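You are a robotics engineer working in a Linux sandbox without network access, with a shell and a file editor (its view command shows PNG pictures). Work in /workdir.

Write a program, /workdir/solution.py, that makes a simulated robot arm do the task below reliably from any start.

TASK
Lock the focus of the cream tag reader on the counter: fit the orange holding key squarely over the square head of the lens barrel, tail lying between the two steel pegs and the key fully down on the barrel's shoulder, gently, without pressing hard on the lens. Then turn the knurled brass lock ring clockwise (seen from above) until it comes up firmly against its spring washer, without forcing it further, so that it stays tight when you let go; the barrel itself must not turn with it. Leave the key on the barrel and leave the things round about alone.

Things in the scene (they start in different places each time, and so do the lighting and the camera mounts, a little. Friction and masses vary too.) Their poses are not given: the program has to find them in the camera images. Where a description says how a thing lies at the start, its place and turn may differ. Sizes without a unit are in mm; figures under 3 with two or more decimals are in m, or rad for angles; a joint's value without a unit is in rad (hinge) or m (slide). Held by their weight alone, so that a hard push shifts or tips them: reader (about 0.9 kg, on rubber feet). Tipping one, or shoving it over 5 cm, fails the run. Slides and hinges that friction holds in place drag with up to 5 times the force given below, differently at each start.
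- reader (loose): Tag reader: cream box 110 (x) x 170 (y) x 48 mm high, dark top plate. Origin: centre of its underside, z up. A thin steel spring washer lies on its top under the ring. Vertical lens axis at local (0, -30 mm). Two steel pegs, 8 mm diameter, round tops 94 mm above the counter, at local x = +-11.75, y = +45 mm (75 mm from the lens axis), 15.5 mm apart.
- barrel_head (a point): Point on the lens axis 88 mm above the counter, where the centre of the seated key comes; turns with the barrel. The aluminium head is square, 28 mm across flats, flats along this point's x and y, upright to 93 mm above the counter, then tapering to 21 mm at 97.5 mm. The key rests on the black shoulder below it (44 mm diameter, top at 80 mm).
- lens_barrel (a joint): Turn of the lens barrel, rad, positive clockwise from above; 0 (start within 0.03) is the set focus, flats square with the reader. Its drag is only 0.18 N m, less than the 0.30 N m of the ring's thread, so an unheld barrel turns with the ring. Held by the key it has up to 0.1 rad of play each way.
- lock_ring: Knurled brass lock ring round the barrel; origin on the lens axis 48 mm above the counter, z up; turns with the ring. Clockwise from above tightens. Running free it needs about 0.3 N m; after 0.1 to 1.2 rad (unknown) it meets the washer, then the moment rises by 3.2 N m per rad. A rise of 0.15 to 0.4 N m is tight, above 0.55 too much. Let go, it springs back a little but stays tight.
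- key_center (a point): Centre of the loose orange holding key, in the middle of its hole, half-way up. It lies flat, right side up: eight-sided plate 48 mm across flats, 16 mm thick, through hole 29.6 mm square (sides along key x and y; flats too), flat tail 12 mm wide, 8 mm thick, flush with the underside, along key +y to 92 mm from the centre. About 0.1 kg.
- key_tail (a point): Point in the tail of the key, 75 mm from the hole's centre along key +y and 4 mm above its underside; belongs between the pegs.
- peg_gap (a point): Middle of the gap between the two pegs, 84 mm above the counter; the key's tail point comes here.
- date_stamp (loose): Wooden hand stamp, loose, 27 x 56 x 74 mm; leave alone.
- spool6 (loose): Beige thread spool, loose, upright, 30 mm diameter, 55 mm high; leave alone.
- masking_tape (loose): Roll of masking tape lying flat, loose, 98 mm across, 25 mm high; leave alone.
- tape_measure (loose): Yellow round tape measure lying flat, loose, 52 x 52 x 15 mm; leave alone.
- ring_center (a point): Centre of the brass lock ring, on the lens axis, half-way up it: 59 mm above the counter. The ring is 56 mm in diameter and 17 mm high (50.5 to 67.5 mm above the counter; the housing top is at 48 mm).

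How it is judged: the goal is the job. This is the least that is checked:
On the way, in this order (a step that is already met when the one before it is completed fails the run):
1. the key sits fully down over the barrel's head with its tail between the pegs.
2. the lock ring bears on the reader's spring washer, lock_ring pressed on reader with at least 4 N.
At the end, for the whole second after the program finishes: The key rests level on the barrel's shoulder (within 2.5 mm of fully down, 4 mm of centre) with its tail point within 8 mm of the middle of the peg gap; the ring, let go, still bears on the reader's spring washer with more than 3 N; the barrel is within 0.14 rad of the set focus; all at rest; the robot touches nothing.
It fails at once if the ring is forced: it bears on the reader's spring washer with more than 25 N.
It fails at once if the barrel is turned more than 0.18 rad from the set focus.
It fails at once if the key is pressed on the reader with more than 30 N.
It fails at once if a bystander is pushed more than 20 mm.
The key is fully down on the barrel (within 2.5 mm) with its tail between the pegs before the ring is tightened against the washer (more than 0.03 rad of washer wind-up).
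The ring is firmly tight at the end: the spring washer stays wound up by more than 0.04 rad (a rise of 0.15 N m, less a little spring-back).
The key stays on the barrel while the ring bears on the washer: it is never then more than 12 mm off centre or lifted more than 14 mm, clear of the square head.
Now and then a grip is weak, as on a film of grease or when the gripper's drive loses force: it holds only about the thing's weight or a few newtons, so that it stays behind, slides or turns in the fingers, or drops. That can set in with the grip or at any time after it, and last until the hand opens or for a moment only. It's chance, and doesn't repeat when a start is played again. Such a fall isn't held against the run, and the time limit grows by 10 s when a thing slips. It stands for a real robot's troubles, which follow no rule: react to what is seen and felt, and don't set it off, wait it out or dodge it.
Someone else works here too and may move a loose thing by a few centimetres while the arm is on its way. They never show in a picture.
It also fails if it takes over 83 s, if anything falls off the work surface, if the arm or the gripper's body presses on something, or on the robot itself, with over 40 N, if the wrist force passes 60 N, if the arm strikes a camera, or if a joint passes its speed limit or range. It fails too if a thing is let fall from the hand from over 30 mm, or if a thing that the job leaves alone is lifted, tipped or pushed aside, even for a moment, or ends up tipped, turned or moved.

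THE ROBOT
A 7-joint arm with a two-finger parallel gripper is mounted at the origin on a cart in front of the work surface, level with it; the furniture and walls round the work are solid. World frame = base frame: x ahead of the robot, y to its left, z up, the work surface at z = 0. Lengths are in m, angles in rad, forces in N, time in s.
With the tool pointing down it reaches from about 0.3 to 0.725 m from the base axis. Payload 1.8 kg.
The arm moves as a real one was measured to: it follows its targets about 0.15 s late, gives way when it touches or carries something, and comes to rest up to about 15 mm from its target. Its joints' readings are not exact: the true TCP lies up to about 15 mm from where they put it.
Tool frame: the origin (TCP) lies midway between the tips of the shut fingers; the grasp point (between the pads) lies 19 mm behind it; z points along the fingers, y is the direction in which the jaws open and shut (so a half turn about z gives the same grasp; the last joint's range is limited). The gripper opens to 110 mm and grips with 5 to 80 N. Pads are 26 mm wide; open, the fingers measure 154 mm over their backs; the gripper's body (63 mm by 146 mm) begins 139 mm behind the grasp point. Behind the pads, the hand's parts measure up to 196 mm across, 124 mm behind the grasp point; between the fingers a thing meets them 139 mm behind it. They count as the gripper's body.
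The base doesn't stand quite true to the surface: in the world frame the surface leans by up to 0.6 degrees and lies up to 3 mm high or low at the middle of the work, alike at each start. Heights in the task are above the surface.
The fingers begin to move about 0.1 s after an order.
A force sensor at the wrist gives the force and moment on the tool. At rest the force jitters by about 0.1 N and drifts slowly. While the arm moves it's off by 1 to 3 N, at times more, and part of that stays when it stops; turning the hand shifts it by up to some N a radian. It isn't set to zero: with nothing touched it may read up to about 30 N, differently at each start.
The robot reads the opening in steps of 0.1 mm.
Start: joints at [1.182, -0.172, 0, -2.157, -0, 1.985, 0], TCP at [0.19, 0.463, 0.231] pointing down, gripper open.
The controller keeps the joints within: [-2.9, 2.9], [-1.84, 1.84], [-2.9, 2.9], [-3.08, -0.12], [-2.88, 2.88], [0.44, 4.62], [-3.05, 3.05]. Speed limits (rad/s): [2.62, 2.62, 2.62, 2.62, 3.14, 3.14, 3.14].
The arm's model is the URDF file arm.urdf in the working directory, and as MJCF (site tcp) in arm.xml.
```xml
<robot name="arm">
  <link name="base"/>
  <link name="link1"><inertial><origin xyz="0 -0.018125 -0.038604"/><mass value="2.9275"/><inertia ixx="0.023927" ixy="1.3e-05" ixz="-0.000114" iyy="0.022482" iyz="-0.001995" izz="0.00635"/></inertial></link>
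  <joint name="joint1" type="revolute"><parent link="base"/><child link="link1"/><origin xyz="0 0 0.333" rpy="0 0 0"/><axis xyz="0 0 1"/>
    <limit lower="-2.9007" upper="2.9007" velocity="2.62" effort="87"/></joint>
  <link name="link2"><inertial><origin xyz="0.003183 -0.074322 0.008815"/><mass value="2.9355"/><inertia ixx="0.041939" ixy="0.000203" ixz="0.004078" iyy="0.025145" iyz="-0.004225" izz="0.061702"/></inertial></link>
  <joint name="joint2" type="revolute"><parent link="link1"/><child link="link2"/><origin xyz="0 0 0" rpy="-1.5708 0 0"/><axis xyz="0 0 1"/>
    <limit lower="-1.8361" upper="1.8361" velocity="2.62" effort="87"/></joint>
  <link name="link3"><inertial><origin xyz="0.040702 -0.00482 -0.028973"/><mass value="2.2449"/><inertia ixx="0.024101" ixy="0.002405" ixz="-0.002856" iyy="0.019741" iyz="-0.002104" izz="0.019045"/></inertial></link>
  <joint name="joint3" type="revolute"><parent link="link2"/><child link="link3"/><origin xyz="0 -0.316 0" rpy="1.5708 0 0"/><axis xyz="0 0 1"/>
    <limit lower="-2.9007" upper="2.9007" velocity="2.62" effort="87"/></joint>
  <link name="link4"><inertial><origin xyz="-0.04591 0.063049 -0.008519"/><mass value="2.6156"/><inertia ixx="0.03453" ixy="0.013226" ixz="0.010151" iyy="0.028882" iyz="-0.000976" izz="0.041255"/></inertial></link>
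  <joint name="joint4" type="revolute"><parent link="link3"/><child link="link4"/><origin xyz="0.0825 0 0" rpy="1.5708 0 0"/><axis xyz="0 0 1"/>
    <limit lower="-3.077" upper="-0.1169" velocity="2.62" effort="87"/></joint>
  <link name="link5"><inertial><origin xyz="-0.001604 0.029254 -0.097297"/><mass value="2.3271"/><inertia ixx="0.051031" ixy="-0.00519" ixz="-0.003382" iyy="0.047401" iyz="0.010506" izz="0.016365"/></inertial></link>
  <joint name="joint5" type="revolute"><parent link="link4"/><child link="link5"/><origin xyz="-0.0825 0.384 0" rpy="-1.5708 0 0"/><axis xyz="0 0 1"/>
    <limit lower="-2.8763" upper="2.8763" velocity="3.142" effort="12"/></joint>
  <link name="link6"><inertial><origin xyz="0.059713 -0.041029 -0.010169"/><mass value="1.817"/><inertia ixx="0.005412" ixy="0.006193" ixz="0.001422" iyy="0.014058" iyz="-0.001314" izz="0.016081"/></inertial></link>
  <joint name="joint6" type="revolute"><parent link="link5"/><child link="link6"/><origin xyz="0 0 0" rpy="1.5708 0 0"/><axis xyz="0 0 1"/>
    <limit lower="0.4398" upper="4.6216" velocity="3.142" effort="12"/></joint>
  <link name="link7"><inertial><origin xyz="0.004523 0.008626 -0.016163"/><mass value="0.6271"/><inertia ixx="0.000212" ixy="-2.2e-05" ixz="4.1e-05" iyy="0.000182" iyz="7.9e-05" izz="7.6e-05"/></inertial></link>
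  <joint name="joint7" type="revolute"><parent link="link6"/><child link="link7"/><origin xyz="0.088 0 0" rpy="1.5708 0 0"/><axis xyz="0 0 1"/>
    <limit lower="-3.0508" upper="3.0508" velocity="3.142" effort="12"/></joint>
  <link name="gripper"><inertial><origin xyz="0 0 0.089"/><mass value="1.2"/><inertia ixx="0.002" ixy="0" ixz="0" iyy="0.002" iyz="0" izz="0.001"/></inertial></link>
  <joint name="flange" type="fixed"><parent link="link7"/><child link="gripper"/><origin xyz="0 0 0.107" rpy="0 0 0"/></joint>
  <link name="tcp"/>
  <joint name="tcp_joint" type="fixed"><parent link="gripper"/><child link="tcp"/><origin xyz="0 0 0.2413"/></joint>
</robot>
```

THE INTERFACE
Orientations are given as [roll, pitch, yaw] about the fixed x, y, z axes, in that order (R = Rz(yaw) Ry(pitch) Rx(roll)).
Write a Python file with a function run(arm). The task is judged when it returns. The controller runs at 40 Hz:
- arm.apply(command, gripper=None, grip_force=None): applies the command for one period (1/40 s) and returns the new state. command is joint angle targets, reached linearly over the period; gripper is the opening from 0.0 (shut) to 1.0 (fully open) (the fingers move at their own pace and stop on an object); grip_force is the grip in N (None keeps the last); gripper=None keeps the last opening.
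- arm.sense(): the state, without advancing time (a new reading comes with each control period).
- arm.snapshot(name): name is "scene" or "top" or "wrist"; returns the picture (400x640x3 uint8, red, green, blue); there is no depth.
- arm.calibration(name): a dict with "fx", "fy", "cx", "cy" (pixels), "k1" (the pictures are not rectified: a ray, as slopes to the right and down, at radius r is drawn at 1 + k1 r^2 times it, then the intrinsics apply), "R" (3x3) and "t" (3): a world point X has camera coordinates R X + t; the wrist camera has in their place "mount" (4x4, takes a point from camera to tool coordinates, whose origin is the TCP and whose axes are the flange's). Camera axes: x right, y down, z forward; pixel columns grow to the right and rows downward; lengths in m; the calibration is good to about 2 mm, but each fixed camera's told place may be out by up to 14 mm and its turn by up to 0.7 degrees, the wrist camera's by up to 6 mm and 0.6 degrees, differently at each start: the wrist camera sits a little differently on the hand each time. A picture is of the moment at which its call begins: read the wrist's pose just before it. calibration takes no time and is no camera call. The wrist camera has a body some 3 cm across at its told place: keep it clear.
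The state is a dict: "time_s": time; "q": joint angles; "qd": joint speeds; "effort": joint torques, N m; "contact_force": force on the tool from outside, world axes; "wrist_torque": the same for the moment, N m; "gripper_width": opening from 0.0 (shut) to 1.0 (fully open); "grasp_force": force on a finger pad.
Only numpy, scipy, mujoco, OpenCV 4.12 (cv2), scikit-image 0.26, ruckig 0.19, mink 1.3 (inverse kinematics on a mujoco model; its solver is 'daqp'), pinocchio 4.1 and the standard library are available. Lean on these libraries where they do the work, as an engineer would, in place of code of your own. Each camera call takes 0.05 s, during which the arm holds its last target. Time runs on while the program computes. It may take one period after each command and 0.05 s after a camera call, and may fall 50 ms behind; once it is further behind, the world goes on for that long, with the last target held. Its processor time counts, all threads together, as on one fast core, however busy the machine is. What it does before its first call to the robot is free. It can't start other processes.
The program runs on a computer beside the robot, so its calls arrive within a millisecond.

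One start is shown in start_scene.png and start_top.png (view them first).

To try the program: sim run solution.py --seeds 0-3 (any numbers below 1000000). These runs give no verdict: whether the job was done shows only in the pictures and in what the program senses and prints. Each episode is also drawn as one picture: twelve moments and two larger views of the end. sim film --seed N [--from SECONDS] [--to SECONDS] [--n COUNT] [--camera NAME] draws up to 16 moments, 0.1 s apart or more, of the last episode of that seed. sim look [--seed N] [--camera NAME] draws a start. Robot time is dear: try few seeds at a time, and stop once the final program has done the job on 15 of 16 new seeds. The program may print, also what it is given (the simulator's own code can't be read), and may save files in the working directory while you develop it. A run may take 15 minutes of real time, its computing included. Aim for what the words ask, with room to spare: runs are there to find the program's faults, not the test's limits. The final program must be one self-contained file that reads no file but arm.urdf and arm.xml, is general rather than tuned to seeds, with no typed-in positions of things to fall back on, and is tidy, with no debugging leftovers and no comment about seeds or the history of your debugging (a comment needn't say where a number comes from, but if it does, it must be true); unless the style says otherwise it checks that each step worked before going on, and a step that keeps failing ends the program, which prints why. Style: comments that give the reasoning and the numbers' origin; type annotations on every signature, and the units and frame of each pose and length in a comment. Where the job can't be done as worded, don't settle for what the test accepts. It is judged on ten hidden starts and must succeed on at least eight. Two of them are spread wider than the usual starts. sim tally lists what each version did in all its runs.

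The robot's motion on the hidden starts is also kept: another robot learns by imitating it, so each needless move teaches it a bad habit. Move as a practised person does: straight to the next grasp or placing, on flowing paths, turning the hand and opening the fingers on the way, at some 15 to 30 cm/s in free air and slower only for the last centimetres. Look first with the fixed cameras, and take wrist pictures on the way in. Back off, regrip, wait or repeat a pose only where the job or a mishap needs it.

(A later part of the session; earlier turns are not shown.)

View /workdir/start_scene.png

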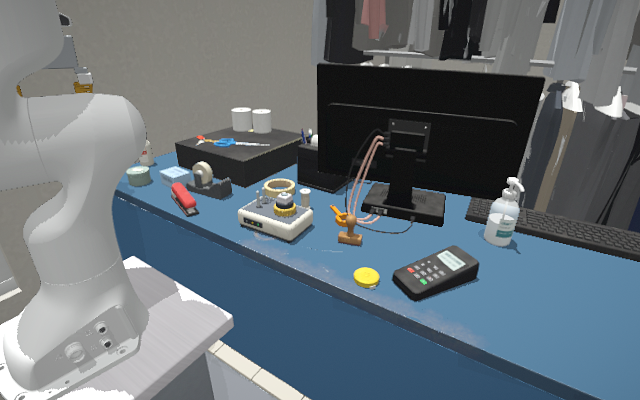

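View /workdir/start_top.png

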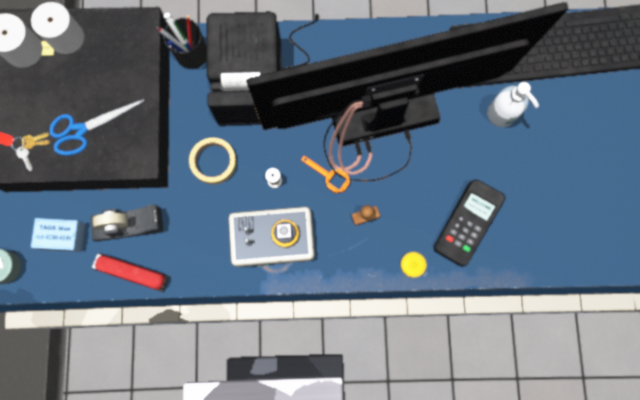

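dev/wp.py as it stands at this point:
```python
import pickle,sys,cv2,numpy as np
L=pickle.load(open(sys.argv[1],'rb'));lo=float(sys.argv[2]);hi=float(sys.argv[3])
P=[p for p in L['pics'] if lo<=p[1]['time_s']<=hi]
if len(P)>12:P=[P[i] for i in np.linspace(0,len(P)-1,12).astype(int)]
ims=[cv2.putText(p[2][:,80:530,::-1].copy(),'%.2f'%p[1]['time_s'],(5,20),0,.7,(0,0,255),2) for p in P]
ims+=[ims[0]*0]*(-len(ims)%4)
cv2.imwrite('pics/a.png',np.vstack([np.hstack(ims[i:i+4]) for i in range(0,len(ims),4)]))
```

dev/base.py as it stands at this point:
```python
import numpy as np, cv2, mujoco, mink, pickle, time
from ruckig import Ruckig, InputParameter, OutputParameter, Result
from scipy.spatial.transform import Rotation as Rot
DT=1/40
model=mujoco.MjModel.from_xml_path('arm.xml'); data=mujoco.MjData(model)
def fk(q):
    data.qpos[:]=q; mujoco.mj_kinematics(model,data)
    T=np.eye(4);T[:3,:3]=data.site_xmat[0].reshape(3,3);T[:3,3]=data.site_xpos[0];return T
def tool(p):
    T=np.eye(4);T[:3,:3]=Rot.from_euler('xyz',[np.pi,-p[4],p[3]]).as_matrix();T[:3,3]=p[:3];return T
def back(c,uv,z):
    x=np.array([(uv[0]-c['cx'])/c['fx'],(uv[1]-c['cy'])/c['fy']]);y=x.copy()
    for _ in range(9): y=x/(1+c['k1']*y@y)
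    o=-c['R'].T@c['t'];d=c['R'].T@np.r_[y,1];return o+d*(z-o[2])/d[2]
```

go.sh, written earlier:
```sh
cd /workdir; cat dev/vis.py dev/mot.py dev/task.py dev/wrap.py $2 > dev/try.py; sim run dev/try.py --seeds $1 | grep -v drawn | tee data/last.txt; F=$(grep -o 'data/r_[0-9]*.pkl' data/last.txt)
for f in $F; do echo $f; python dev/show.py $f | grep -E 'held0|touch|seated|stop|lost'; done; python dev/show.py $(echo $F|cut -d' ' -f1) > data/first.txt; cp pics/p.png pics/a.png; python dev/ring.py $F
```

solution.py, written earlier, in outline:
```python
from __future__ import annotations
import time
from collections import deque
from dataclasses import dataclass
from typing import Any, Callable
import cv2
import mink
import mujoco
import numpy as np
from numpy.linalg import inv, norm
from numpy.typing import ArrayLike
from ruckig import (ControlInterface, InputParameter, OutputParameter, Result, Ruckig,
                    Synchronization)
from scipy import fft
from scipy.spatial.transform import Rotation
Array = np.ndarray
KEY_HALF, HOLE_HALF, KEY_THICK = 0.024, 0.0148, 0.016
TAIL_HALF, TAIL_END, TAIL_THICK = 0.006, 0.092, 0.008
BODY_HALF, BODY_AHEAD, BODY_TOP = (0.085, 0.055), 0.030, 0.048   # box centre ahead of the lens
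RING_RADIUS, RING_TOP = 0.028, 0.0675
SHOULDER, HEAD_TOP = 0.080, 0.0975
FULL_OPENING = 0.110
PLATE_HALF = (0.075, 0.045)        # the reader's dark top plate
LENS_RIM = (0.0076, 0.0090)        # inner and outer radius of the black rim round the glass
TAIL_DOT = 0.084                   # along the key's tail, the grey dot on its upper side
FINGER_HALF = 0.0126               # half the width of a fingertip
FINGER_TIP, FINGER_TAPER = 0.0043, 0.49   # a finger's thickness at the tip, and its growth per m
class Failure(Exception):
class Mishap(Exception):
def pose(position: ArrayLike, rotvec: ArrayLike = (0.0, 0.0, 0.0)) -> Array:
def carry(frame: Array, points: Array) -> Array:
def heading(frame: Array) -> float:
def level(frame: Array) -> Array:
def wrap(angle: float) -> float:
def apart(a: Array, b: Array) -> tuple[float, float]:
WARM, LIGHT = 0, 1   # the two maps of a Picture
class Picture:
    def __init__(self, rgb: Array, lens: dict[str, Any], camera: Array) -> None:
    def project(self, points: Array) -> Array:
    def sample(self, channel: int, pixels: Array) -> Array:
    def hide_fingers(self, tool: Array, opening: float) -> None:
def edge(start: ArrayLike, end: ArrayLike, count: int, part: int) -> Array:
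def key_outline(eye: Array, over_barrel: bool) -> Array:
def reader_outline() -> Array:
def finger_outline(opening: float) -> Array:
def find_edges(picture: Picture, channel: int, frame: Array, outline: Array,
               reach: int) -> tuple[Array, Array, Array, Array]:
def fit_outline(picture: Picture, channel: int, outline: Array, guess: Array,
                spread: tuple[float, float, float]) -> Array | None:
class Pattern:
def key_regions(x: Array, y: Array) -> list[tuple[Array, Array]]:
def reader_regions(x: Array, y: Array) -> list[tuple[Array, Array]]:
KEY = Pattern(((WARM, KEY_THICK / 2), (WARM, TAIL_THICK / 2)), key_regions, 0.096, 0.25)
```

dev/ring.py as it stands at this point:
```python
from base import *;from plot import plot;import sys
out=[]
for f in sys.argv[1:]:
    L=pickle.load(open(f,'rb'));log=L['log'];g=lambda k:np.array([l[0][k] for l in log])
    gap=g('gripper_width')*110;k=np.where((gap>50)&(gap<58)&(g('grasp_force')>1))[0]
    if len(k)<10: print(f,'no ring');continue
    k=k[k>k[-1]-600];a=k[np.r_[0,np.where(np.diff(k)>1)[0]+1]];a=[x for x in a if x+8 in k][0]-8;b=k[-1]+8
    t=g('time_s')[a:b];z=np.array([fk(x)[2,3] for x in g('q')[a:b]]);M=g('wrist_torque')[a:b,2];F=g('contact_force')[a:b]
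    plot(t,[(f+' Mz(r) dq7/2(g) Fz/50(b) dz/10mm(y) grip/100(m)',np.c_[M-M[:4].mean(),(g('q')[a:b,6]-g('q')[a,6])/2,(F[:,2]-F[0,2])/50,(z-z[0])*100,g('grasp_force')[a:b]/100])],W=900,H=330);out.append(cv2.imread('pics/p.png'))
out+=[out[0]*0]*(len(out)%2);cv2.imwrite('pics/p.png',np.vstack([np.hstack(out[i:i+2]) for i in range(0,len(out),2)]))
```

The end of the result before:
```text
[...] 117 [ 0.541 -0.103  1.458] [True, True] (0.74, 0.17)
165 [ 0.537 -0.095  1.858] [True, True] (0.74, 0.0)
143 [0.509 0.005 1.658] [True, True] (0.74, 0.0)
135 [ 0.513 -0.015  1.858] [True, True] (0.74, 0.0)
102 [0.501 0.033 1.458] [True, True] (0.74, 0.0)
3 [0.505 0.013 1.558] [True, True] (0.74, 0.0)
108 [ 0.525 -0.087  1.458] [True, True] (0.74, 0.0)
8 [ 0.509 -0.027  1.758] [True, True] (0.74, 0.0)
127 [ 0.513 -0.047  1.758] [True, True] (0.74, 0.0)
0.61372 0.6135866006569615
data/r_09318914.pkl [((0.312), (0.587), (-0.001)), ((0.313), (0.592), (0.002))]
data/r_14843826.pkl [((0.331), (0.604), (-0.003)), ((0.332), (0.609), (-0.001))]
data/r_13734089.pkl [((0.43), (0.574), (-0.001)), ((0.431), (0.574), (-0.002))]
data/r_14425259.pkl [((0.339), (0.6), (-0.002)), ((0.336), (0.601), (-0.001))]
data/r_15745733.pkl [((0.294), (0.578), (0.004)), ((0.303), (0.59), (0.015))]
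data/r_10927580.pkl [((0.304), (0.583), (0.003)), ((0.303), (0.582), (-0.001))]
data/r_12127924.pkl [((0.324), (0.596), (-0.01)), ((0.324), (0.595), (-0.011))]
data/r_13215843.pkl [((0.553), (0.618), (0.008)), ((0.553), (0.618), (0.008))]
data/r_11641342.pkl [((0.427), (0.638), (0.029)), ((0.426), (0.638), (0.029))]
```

```bash
cd /workdir && bash dev/go.sh 139,118,117
```

View /workdir/pics/p.png

```text
seed 139: ran (14.22 s)
  peaks (forces smoothed over 0.04 s; joint_speed as a share of its limit): {'wrist_N': 19.73, 'joint_speed': 0.56}
  printed:
    Stopped: the ring is tight, but the key is no longer seen to be seated
    data/r_14133278.pkl
seed 118: ran (13.57 s)
  peaks (forces smoothed over 0.04 s; joint_speed as a share of its limit): {'wrist_N': 18.24, 'joint_speed': 0.46}; upsets: ['holding_key was moved 15 mm at 2.9 s']
  printed:
    Done: the key is seated and the ring is tight.
    data/r_13435239.pkl
seed 117: ran (15.77 s)
  peaks (forces smoothed over 0.04 s; joint_speed as a share of its limit): {'wrist_N': 18.84, 'joint_speed': 0.62}; upsets: ['holding_key was moved 29 mm at 3.1 s']
  printed:
    Done: the key is seated and the ring is tight.
    data/r_10714347.pkl
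3 run
data/r_14133278.pkl
 5.42 held0 dot -0.06 tcp [ 534.3 -324.4   12.6] 
 5.42 held0 44.9 tcp [ 534.3 -324.4   12.6] [ -2.5  -0.3   6.6 180.  -20.3   0.2]
 9.22 seated     tcp [578.2 -85.   79.8] [-0.6 -0.4  2.6  0.7  2.2 -0.7]
 9.22 stop plan 0.06 0.35 tcp [578.2 -85.   79.8] [578.7 -86.    0.5  -0.6   1.3  74.2]
11.47 stop a=0.336 level=0.300 rise=0.262 met=0.2535282595340571 (True, False, np.False_) tcp [578.2 -83.4  56. ] 
12.90 seated     tcp [577.2 -82.9 137.3] 
data/r_13435239.pkl
 5.12 held0 dot -0.06 tcp [ 453.3 -246.     8.3] 
 5.12 held0 45.2 tcp [ 453.3 -246.     8.3] [ -1.   -0.4   5.9 180.   -9.7   0.3]
 8.00 touch 0.8 6.0N tcp [558.4 -73.3  87.3] 
 8.50 seated     tcp [558.9 -73.3  87.6] [-0.6 -0.9  1.2  0.2  0.8  0.2]
 8.50 stop plan 0.38 0.35 tcp [558.9 -73.3  87.6] [558.5 -74.7   1.2  -0.6   1.5  79. ]
10.85 stop a=0.307 level=0.300 rise=0.250 met=0.264277091538732 (True, False, np.False_) tcp [556.1 -72.1  55.3] 
12.28 seated     tcp [555.4 -71.7 137.7] [-1.2 -0.5  3.2  0.2  1.4 -0.1]
data/r_10714347.pkl
 5.40 held0 dot -0.04 tcp [ 517.8 -286.1    9.3] 
 5.40 held0 45.2 tcp [ 517.8 -286.1    9.3] [ -1.3  -0.3   5.  179.9 -10.2   0.2]
 8.53 touch 2.1 5.9N tcp [ 541.7 -100.2   87.6] 
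 9.03 seated     tcp [ 541.9 -100.1   87.9] [-0.4 -0.4  1.1  0.3  0.9  0. ]
 9.03 stop plan 0.74 0.17 tcp [ 541.9 -100.1   87.9] [ 542.2 -101.5    1.2   -0.6    1.1   84.1]
13.05 stop a=1.004 level=0.344 rise=0.250 met=0.9486585103164096 (np.True_, False, np.False_) tcp [541.1 -98.7  56.8] 
14.47 seated     tcp [540.7 -98.4 137.6] [ 0.   0.1  2.   0.5  0.5 -1. ]
```

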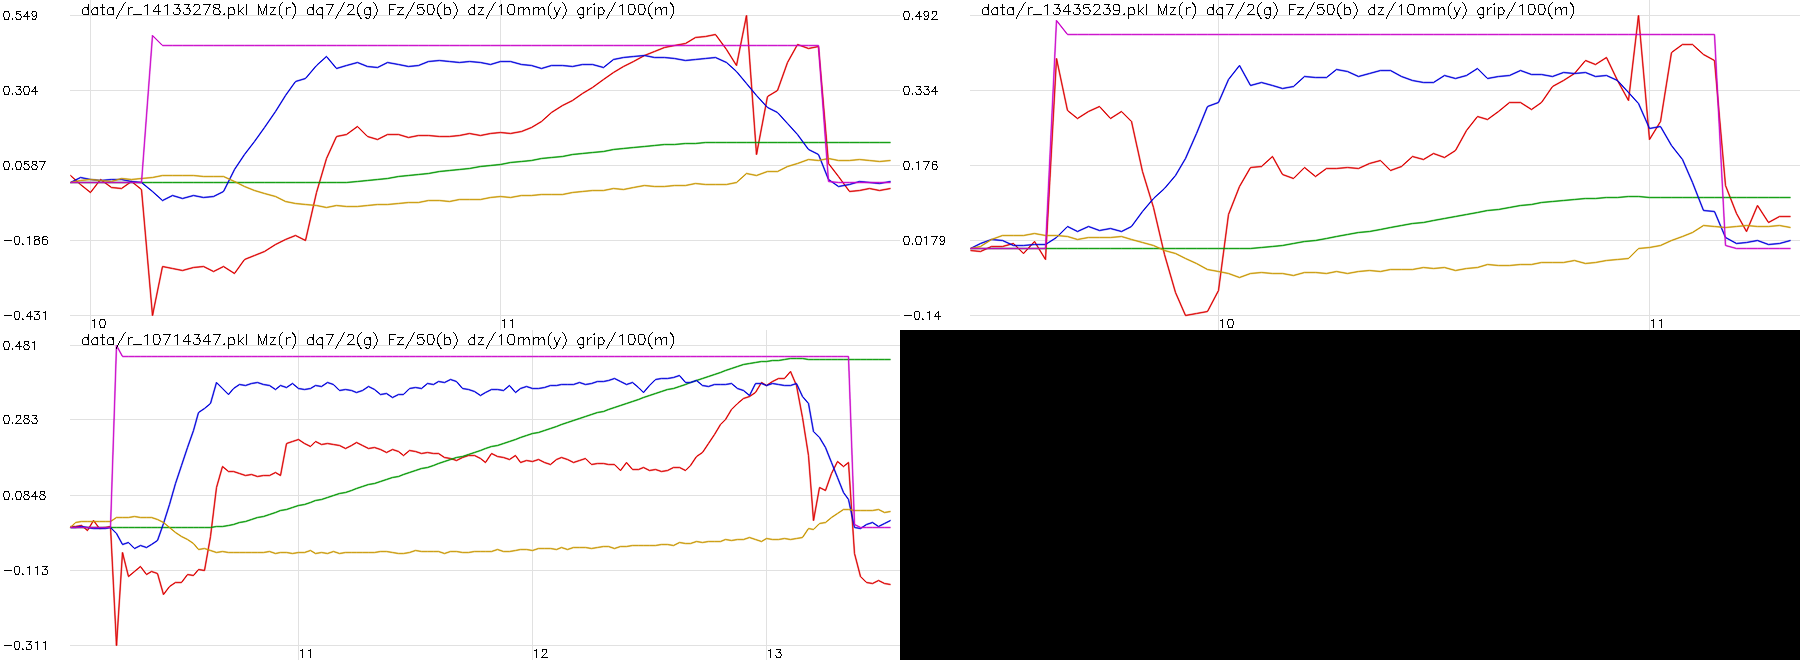

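```bash
cd /workdir && tail -32 data/first.txt; python dev/wp.py data/r_14133278.pkl 8.0 13; python - <<'E'
import re
s=open('dev/ring.py').read()
s=s.replace("M=g('wrist_torque')[a:b,2];","T=np.array([fk(x)[:3,:3] for x in g('q')]);m=(g('wrist_torque')*T[:,:,2]).sum(1)/T[:,2,2];A=np.c_[np.ones(len(T)),T.reshape(-1,9)];M=(m-A@np.linalg.solve(A[:a].T@A[:a]+.01*np.eye(10),A[:a].T@m[:a]))[a:b];")
open('dev/ring.py','w').write(s)
E
python dev/ring.py data/r_14133278.pkl data/r_13435239.pkl data/r_10714347.pkl
cat > dev/an23.py <<'E'
import sys;sys.path.insert(0,'.')
from base import *
np.set_printoptions(precision=2,suppress=True,linewidth=200)
def show(f,t0,t1,k):
    L=pickle.load(open(f,'rb'))['log'];S=[l[0] for l in L if t0<l[0]['time_s']<t1];F0=S[0]['contact_force'];M0=S[0]['wrist_torque']
    for s in S[::k]:
        T=fk(s['q']);print('%.2f'%s['time_s'],T[:3,3]*1e3,'%.2f'%np.arctan2(T[1,0],T[0,0]),s['contact_force']-F0,s['wrist_torque']-M0,round(s['gripper_width']*110,1),round(s['grasp_force'],1))
show(sys.argv[1],*map(float,sys.argv[2:4]),int(sys.argv[4]))
E
python dev/an23.py data/r_14133278.pkl 7.5 9.4 2
```

View /workdir/pics/a.png

View /workdir/pics/p.png

```text
 0.55 topreader  tcp [194.7 456.3 229.6] [580.  -84.    0.    0.    0.   77.8]
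 3.12 reader     tcp [ 467.2 -164.6  199.7] [583.1 -90.1   0.7  -0.7   1.1  74.2]
 3.40 key        tcp [ 496.6 -232.6  177.9] [ 532.9 -330.7    7.3   -0.3    0.3  -12.4]
 3.67 key        tcp [ 520.2 -292.9  155.1] [ 533.2 -329.2    6.3   -0.2    0.2  -12.1]
 3.95 key        tcp [ 532.5 -328.1  132.9] [ 533.9 -327.6    5.3   -0.1    0.3  -12.1]
 4.22 key        tcp [ 533.3 -327.7   81.8] [ 534.1 -326.3    5.2   -0.3    0.5  -11.8]
 4.50 key        tcp [ 534.1 -326.5   36.3] [ 534.3 -325.     5.4   -0.4    0.5  -11.7]
 4.78 key        tcp [ 534.  -325.2   22.4] [ 534.3 -324.3    5.    -0.5    0.7  -11.6]
 5.05 key        tcp [ 534.1 -324.2   12.4] [ 534.4 -324.1    4.8   -0.5    0.6  -11.7]
 5.42 held0 dot -0.06 tcp [ 534.3 -324.4   12.6] 
 5.42 held0 44.9 tcp [ 534.3 -324.4   12.6] [ -2.5  -0.3   6.6 180.  -20.3   0.2]
 5.65 held       tcp [ 534.3 -323.6   16.8] [  -2.1   -0.2    5.2 -180.   -21.5    0.2]
 5.88 held       tcp [ 533.7 -323.6   53.5] [ -2.1  -0.2   5.2 179.8 -21.5   0.1]
 6.10 held       tcp [ 534.5 -323.   103.9] [  -2.    -0.2    5.2 -179.9  -21.5    0.2]
 6.35 held       tcp [ 546.4 -298.9  128.6] [  -2.    -0.2    5.1 -179.8  -21.5    0.2]
 6.60 held       tcp [ 557.2 -235.3  127.9] [ -2.   -0.2   5.2 179.8 -21.3   0. ]
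 6.85 held       tcp [ 569.1 -170.9  129.7] [  -2.1   -0.3    5.6 -179.9  -21.3    0.1]
 7.10 held       tcp [ 577.4 -120.5  128.9] [  -1.9   -0.3    5.2 -179.7  -21.6    0.1]
 7.10 reader     tcp [ 577.4 -120.5  128.9] [579.3 -86.6  -1.5  -0.5   1.1  74.1]
 7.10 rel        tcp [ 577.4 -120.5  128.9] [-48.1 -10.3 123.7   1.    0.5 -16. ]
 7.35 held       tcp [583.3 -88.9 124. ] [  -2.    -0.5    5.9 -179.9  -21.3    0.3]
 7.35 reader     tcp [583.3 -88.9 124. ] [578.7 -87.3  -0.7  -0.5   1.3  74. ]
 7.35 rel        tcp [583.3 -88.9 124. ] [-10.5  -7.  121.4   0.7  -0.   -2.9]
 7.60 held       tcp [578.4 -85.8 112.3] [  -2.1   -0.4    5.6 -179.7  -21.4    0.2]
 7.60 reader     tcp [578.4 -85.8 112.3] [578.7 -87.1   0.   -0.6   1.3  74.2]
 7.60 rel        tcp [578.4 -85.8 112.3] [ -0.1   0.3 109.8   1.    0.1   0.1]
 9.22 reader     tcp [578.2 -85.   79.8] [578.7 -86.    0.5  -0.6   1.3  74.2]
 9.22 seated     tcp [578.2 -85.   79.8] [-0.6 -0.4  2.6  0.7  2.2 -0.7]
 9.22 stop plan 0.06 0.35 tcp [578.2 -85.   79.8] [578.7 -86.    0.5  -0.6   1.3  74.2]
11.47 stop a=0.336 level=0.300 rise=0.262 met=0.2535282595340571 (True, False, np.False_) tcp [578.2 -83.4  56. ] 
12.90 reader     tcp [577.2 -82.9 137.3] [579.2 -87.    0.4  -0.7   1.2  74.2]
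12.90 seated     tcp [577.2 -82.9 137.3] 
7.53 [578.41 -84.57 115.75] 1.30 [0. 0. 0.] [0. 0. 0.] 44.9 45.0
7.62 [578.54 -86.04 111.24] 1.30 [ 0.11 -0.13  0.22] [ 0.01 -0.02 -0.01] 44.9 45.0
7.67 [578.47 -86.09 109.48] 1.30 [ 0.49 -0.14 -1.27] [-0.1   0.02 -0.  ] 44.9 45.0
7.72 [578.3  -85.85 109.  ] 1.30 [ 0.31 -0.88  0.04] [-0.06 -0.    0.01] 44.9 45.0
7.78 [578.43 -85.6  109.35] 1.30 [0.44 0.12 1.04] [0.12 0.08 0.05] 44.9 45.0
7.83 [578.54 -85.45 109.08] 1.30 [ 0.86 -0.89  1.61] [-0.06 -0.02 -0.01] 44.9 45.0
7.88 [578.18 -85.11 108.03] 1.30 [ 1.48 -0.13  0.86] [ 0.01 -0.    0.  ] 44.9 45.0
7.92 [577.71 -84.85 106.71] 1.30 [ 0.43 -0.49  1.  ] [-0.02  0.03  0.01] 44.9 45.0
7.97 [577.54 -84.78 105.27] 1.30 [ 0.68 -0.43  1.05] [0.   0.01 0.01] 44.9 45.0
8.03 [577.72 -85.02 103.84] 1.30 [ 0.48 -0.61  0.75] [-0.01  0.    0.02] 44.9 45.0
8.07 [578.09 -85.3  102.27] 1.30 [ 0.38 -0.55  0.65] [-0.02 -0.   -0.  ] 44.9 45.0
8.12 [578.51 -85.15 100.68] 1.30 [ 0.54 -0.44  0.5 ] [ 0.14 -0.04 -0.  ] 44.9 45.0
8.18 [578.82 -84.97  99.03] 1.30 [ 0.81 -0.62  0.44] [ 0. -0.  0.] 44.9 45.0
8.22 [578.93 -85.05  97.35] 1.30 [0.49 0.29 0.14] [ 0.01 -0.02 -0.  ] 44.9 45.0
8.28 [578.81 -85.05  95.73] 1.30 [0.52 0.81 0.21] [ 0.21 -0.06 -0.02] 44.9 45.0
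8.32 [578.59 -84.88  94.23] 1.30 [0.07 0.36 0.24] [ 0.2  -0.04 -0.  ] 44.9 45.0
8.38 [578.47 -84.8   92.87] 1.30 [1.29 0.07 1.49] [ 0.19 -0.03 -0.01] 44.9 45.0
8.43 [578.4  -84.73  91.52] 1.30 [1.01 0.55 1.66] [ 0.27 -0.06 -0.01] 44.9 45.0
8.47 [578.42 -84.72  90.17] 1.30 [1.05 0.55 1.42] [ 0.34 -0.07 -0.  ] 44.9 45.0
8.53 [578.56 -84.53  89.49] 1.30 [-1.27 -0.38  7.77] [0.68 0.47 0.21] 44.9 45.0
8.57 [578.94 -84.66  89.57] 1.30 [-0.72 -0.52  7.43] [0.72 0.3  0.14] 44.9 45.0
8.62 [579.07 -84.64  89.55] 1.30 [-1.22 -0.42  7.67] [0.82 0.52 0.22] 44.9 45.0
8.68 [579.07 -84.62  89.43] 1.30 [-1.95 -0.38  9.77] [1.02 0.66 0.29] 44.9 45.0
8.72 [579.16 -84.58  89.37] 1.30 [-3.09 -0.79 10.99] [1.1  0.96 0.39] 44.9 45.0
8.78 [579.2  -84.59  89.38] 1.30 [-3.57 -0.89 10.98] [1.07 1.15 0.46] 44.9 45.0
8.82 [579.13 -84.61  89.25] 1.30 [-3.32 -0.44 12.47] [1.39 1.02 0.42] 44.9 45.0
8.88 [579.57 -85.22  88.21] 1.30 [0.57 0.78 2.75] [ 0.29 -0.06  0.01] 54.0 0.0
8.93 [580.34 -86.73  85.25] 1.30 [ 1.45 -0.41  2.35] [ 0.12 -0.05 -0.01] 63.1 0.0
8.97 [580.45 -87.8   81.75] 1.30 [ 0.97 -1.02  1.54] [ 0.05 -0.01 -0.  ] 66.3 0.0
9.03 [579.83 -87.9   78.82] 1.30 [-0.75 -0.98  0.56] [0.12 0.2  0.07] 67.5 0.0
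9.07 [579.4  -87.49  77.14] 1.30 [ 0.46 -0.18  1.3 ] [ 0.06 -0.01 -0.01] 67.8 0.0
9.12 [578.79 -86.6   77.09] 1.30 [-0.2   0.17  1.99] [0.07 0.08 0.03] 67.9 0.0
9.22 [578.21 -85.01  79.84] 1.30 [1.1  0.33 2.01] [ 0.11 -0.05 -0.01] 68.0 0.0
9.28 [578.07 -84.59  81.27] 1.30 [ 1.16 -0.44  2.1 ] [0.14 0.01 0.03] 68.0 0.0
9.32 [578.17 -84.62  82.21] 1.30 [ 0.86 -0.64  1.71] [ 0.11 -0.11 -0.03] 68.0 0.0
9.38 [578.15 -84.59  82.21] 1.30 [ 0.46 -0.88  2.48] [ 0.12 -0.11 -0.03] 68.0 0.0
```

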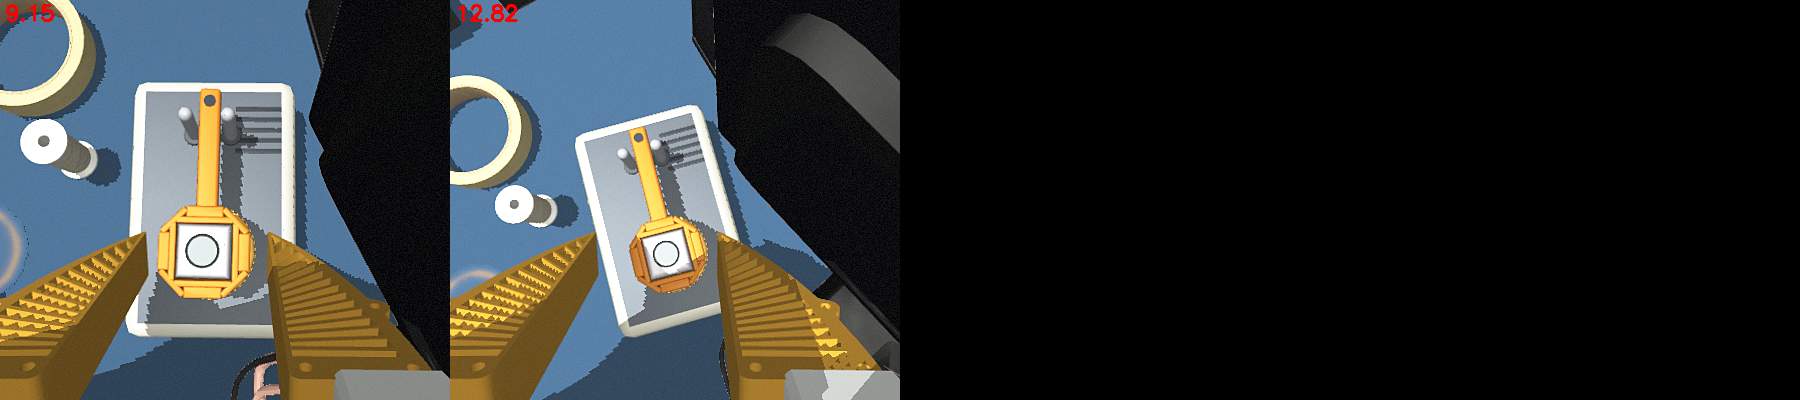

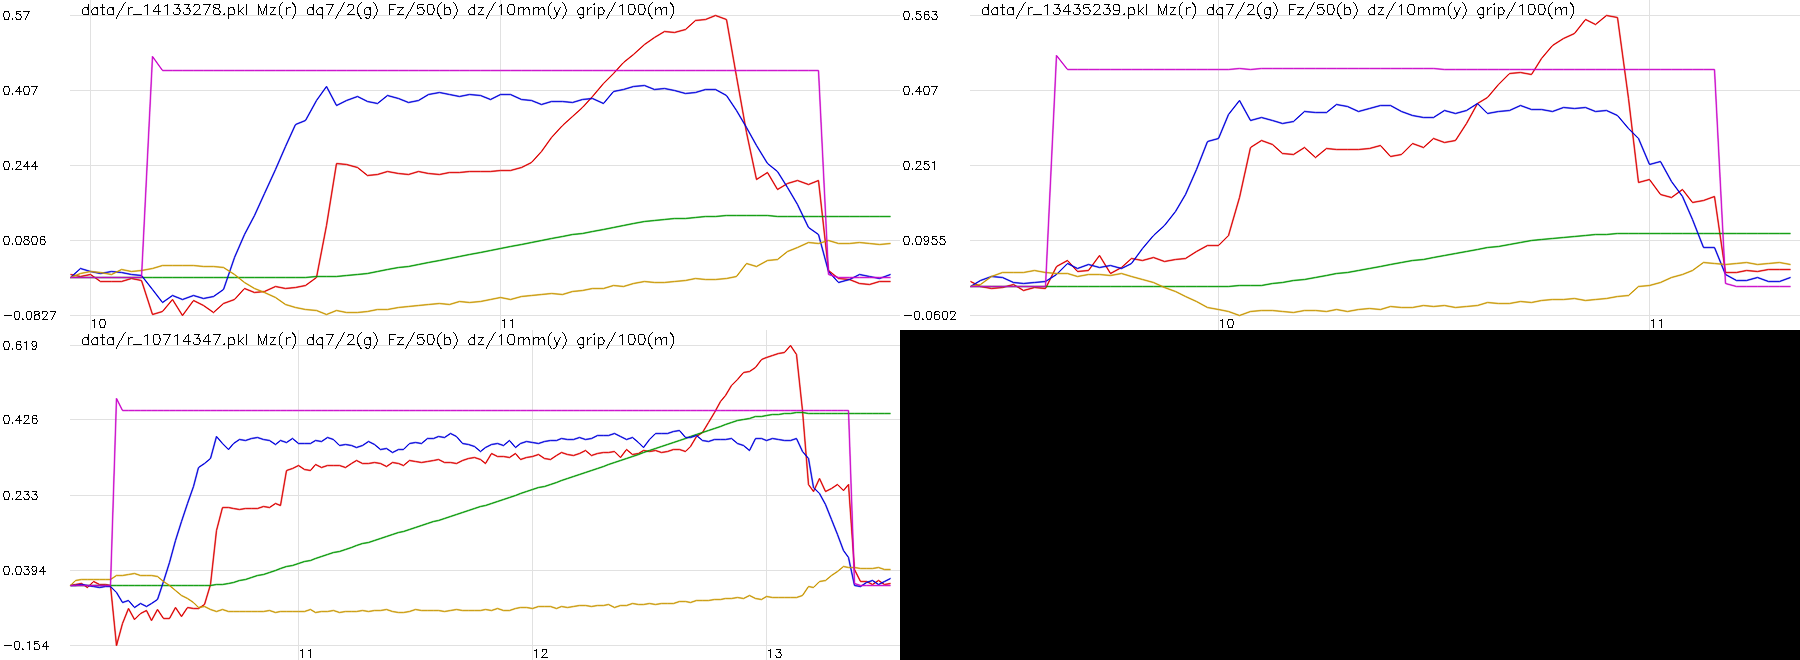

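```bash
cd /workdir && cat > dev/an25.py <<'E'
import sys;sys.path.insert(0,'.')
import solution as S
from solution import *
import glob,pickle,os,re
from base import fk
np.set_printoptions(precision=1,suppress=True,linewidth=200)
def v(T):return None if T is None else np.r_[T[:3,3]*1e3,Rotation.from_matrix(T[:3,:3]).as_euler('xyz',degrees=True)]
for f in sorted(glob.glob('data/r_*.pkl'),key=os.path.getmtime):
    L=pickle.load(open(f,'rb'));w=[p for p in L['pics'] if p[0]=='wrist'];W=L['wrist'];m=calibrate_mount(w[0][2],W,w[0][1]['gripper_width']*.11)
    for i,d in enumerate(L['dbg']):
        if 'seated' not in d or 'reader' not in L['dbg'][i-1]:continue
        t=float(d.split()[0]);p=[p for p in w if p[1]['time_s']<t][-1]
        r=np.array(re.findall(r'\[([^]]*)\]',L['dbg'][i-1])[-1].split(),float)
        if len(r)<6:continue
        R=pose(r[:3]/1e3,Rotation.from_euler('xyz',r[3:],degrees=True).as_rotvec());T=fk(p[1]['q']);P=Picture(p[2],W,T@m);P.hide_fingers(T,p[1]['gripper_width']*.11)
        seat=R@pose((0,0,SHOULDER));eye=carry(inv(seat),P.camera[:3,3]);o=key_outline(eye,True);out=[]
        behind=eye+(o[:,:3]-eye)*((RING_TOP-SHOULDER-eye[2])/(o[:,2]-eye[2]))[:,None];rad=norm(behind[:,:2],axis=1)
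        for oo in (o,o[(rad>RING_RADIUS+.001)|(rad<.0235)&(norm(o[:,:2],axis=1)<.022)]):
            k=fit_outline(P,WARM,oo,seat,(.005,.02,.05));out+=[len(oo),v(None if k is None else inv(seat)@k)]
        print(f[7:-4],t,eye*1e3,*out)
E
python dev/an25.py
```

```text
14339071 10.88 [107.6 -22.2 195.9] 84 [-0.9 -0.5  0.2  0.4  0.8 -0.8] 79 [-0.9 -0.5  0.2  0.5  0.9 -0.7]
14339071 15.4 [ 82.1  10.7 274.2] 75 [-0.6 -0.4  0.6 -0.4  0.5 -0.8] 67 [-0.6 -0.4  0.8 -0.5  0.6 -0.8]
11006801 9.0 [ 32.7 -19.6 240.4] 90 [-0.5 -0.4  0.4  0.7  0.7  0.6] 74 [-0.4 -0.3 -0.3  0.8  0.2  0.6]
11006801 14.07 [ 76.7 -25.3 279.9] 78 [-0.1 -0.4  0.9  0.5  0.5  0.5] 77 [-0.1 -0.4  1.   0.6  0.6  0.5]
10408665 9.4 [ 36.8 -23.3 239.6] 90 [-0.8 -0.5  0.7  0.5  0.8 -0.3] 75 [-0.8 -0.4  0.1  0.6  0.5 -0.3]
10408665 14.82 [ 77.2 -41.2 277.1] 78 [-0.6 -0.5  1.1  0.5  0.8 -0.2] 77 [-0.6 -0.6  1.2  0.5  0.8 -0.1]
11935617 9.22 [ 37.5 -22.1 236.8] 90 [-0.5 -0.5  0.8  0.4  0.9 -0.1] 76 [-0.5 -0.4  0.1  0.6  0.5 -0.1]
11935617 13.65 [ 84.6  -3.  276.9] 75 [ 0.3 -0.   1.3 -0.   0.5 -1.4] 67 [ 0.3  0.   1.3 -0.   0.5 -1.4]
13193867 7.2 [ 39.2 -25.8 260.1] 84 None 74 None
13193867 8.95 [ 41.6 -24.8 348.1] 84 None 69 None
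13193867 14.9 [ 39.6 -22.7 234.4] 90 [-0.4 -0.4  0.2  0.4  0.6 -0.3] 76 [-0.4 -0.3 -0.2  0.4  0.3 -0.3]
13193867 19.02 [ 83.9   5.  276.1] 75 [ 0.3  0.1  1.9  0.   0.7 -0.9] 68 [ 0.3  0.1  1.8  0.   0.6 -0.9]
12436300 8.53 [ 31.3 -20.6 265.5] 90 [-0.8  0.3  0.5  0.4  0.6  0.5] 71 [-0.7  0.4 -0.5  0.5  0.1  0.4]
12436300 13.9 [ 81.3 -27.1 278.9] 78 [-0.  -0.   0.7  0.2  0.4  0.5] 77 [-0.  -0.   0.7  0.2  0.4  0.5]
15673262 8.82 [ 40.3 -20.7 232.9] 90 [-0.7 -0.4  0.6  0.5  0.7 -0.5] 76 [-0.7 -0.5 -0.2  0.6  0.2 -0.5]
15673262 15.4 [ 83.4  14.1 274.1] 75 [ 0.1  0.3  1.4 -0.5  0.7 -1.6] 67 [ 0.1  0.4  1.5 -0.6  0.8 -1.6]
13999924 6.45 [-173.5    0.8  274. ] 69 None 67 None
13999924 11.8 [ 39.4 -20.4 234.4] 90 [-0.7 -0.5  0.6  0.4  0.4 -0.2] 75 [-0.7 -0.5 -0.3  0.5 -0.1 -0.2]
13999924 16.82 [ 79.3 -26.3 272.8] 78 [ 0.5  0.5  1.2  0.6  0.6 -1.7] 77 [ 0.6  0.5  1.3  0.6  0.6 -1.7]
09318914 17.88 [ 35.1 -24.  238.7] 90 [-0.5 -0.5  0.6  0.8  0.7 -0.3] 75 [-0.4 -0.4 -0.3  0.9  0.2 -0.4]
09318914 22.9 [ 75.  -31.2 277.4] 78 [ 0.3  0.4  1.   0.6  0.7 -1.6] 77 [ 0.3  0.4  1.   0.6  0.7 -1.6]
14843826 8.35 [ 39.  -26.6 270.9] 84 None 74 None
14843826 9.82 [ 39.9 -26.3 349.8] 84 None 69 None
14843826 20.85 [ 44.4 -24.6 237.1] 84 [-0.2 -0.6  0.6  0.2  0.5  0.1] 77 [-0.3 -0.5  0.2  0.3  0.2  0.1]
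14843826 26.2 [ 78.7 -43.2 273.9] 78 [ 0.5  0.2  1.2  0.4  0.4 -0.9] 77 [ 0.5  0.2  1.2  0.4  0.4 -0.9]
13734089 8.57 [ 38.7 -23.1 236. ] 90 [-0.7 -0.7  0.2  0.4  0.9 -0. ] 76 [-0.6 -0.6 -0.5  0.6  0.4 -0.1]
13734089 15.15 [ 77.4  31.  274. ] 78 [ 0.5  0.6 -0.1 -0.5  0.5 -1.7] 77 [ 0.5  0.6 -0.1 -0.5  0.5 -1.8]
14425259 8.03 [ 41.8 -20.1 235.9] 90 [-0.5 -0.4  0.6  0.4  0.6 -0.1] 77 [-0.5 -0.4  0.   0.6  0.1 -0.1]
14425259 13.25 [ 79.3 -37.7 273. ] 78 [ 0.9  0.6  1.   0.4  0.5 -1.9] 77 [ 0.9  0.6  1.   0.4  0.5 -1.9]
15745733 8.65 [ 41.1 -18.7 235.8] 90 [-0.6 -0.6  0.2  0.4  0.8  0.2] 77 [-0.6 -0.6 -0.2  0.5  0.4  0.3]
15745733 13.47 [ 84.8 -15.1 274.7] 84 [-0.4 -0.4  0.7  0.2  0.7  0.2] 75 [-0.4 -0.4  0.8  0.3  0.7  0.2]
10927580 8.47 [ 45.3 -20.2 235.7] 90 [-0.8 -0.5  0.6  0.6  0.7 -0.2] 78 [-0.8 -0.5  0.   0.7  0.3 -0.2]
10927580 12.6 [ 86.9  15.  273.4] 84 [-0.5 -0.5  0.9 -0.3  0.7 -0.3] 75 [-0.5 -0.5  1.  -0.3  0.8 -0.3]
12127924 8.5 [ 42.5 -25.1 239.7] 84 [-0.6 -0.7  0.4  0.5  0.8  0.3] 76 [-0.6 -0.7 -0.3  0.6  0.3  0.3]
12127924 13.75 [ 80.1 -40.2 277.6] 78 [-0.4 -0.2  0.8  0.3  0.8  0.3] 77 [-0.4 -0.2  0.8  0.3  0.8  0.3]
13215843 9.03 [ 42.1 -23.7 236.5] 90 [-0.4 -0.3  0.7  0.4  1.  -0.4] 76 [-0.4 -0.3  0.2  0.5  0.6 -0.4]
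13215843 17.73 [ 84.9 -15.8 274.5] 84 [ 0.8  0.7  1.3  0.4  1.  -1.9] 76 [ 0.8  0.7  1.3  0.4  0.9 -1.9]
11641342 8.25 [ 40.1 -22.7 236. ] 90 [-0.7 -0.3 -0.1  0.7  0.7 -0.1] 76 [-0.6 -0.3 -0.5  0.9  0.4 -0.1]
11641342 18.3 [ 68.2 -52.1 272.9] 84 [ 0.   0.   0.2  0.8  0.8 -0.1] 76 [ 0.   0.1 -0.1  0.8  0.6 -0.2]
11289331 7.6 [ 19.7   1.  278. ] 87 None 50 None
11289331 9.7 [-94.4  85.1 345.4] 78 None 71 None
11289331 15.97 [ 27.5 -18.8 240. ] 90 [-0.7 -0.5  0.9  0.4  0.7  0. ] 75 [-0.7 -0.5  0.2  0.5  0.3 -0. ]
11289331 23.07 [ 87.6  -6.3 274.9] 75 [ 0.8  0.2  1.4  0.3  0.7 -1.4] 68 [ 0.8  0.3  1.2  0.2  0.6 -1.5]
15395512 6.5 [-131.2    3.4  239.5] 69 None 66 None
15395512 11.78 [ 39.4 -18.1 240.6] 90 [-0.7 -0.7  0.8  0.5  0.8  0.3] 75 [-0.7 -0.7  0.4  0.6  0.5  0.2]
15395512 16.5 [ 83.9  -7.4 277.2] 75 [ 0.5  0.1  1.4  0.3  0.7 -1.2] 68 [ 0.5  0.1  1.3  0.3  0.6 -1.3]
14133278 9.22 [ -0.4 -24.  230.9] 87 [-0.6 -0.5  2.7  0.7  2.2 -0.7] 64 [-0.5 -0.2  1.1  0.7  1.2 -0.9]
14133278 12.9 [ -4.  -23.3 290.7] 87 None 53 [ 0.7 -0.2 -2.5  0.2  0.3 -0.8]
13435239 8.5 [ 36.7 -23.9 239.3] 90 [-0.6 -1.   1.2  0.3  0.8  0.2] 75 [-0.6 -0.9  0.5  0.4  0.3  0.2]
13435239 12.28 [ -2.6 -20.1 294.3] 87 [-1.1 -0.6  3.2  0.2  1.4 -0. ] 49 [-0.4 -0.3 -0.7 -0.   0.1 -0.2]
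10714347 9.03 [ 36.5 -21.5 242.5] 90 [-0.5 -0.3  1.1  0.3  0.8  0. ] 74 [-0.5 -0.2  0.2  0.3  0.2 -0. ]
10714347 14.47 [ 33.  -31.2 292.9] 84 [-0.1  0.1  2.   0.5  0.5 -1. ] 74 [-0.   0.2  1.2  0.6  0.1 -1.1]
```

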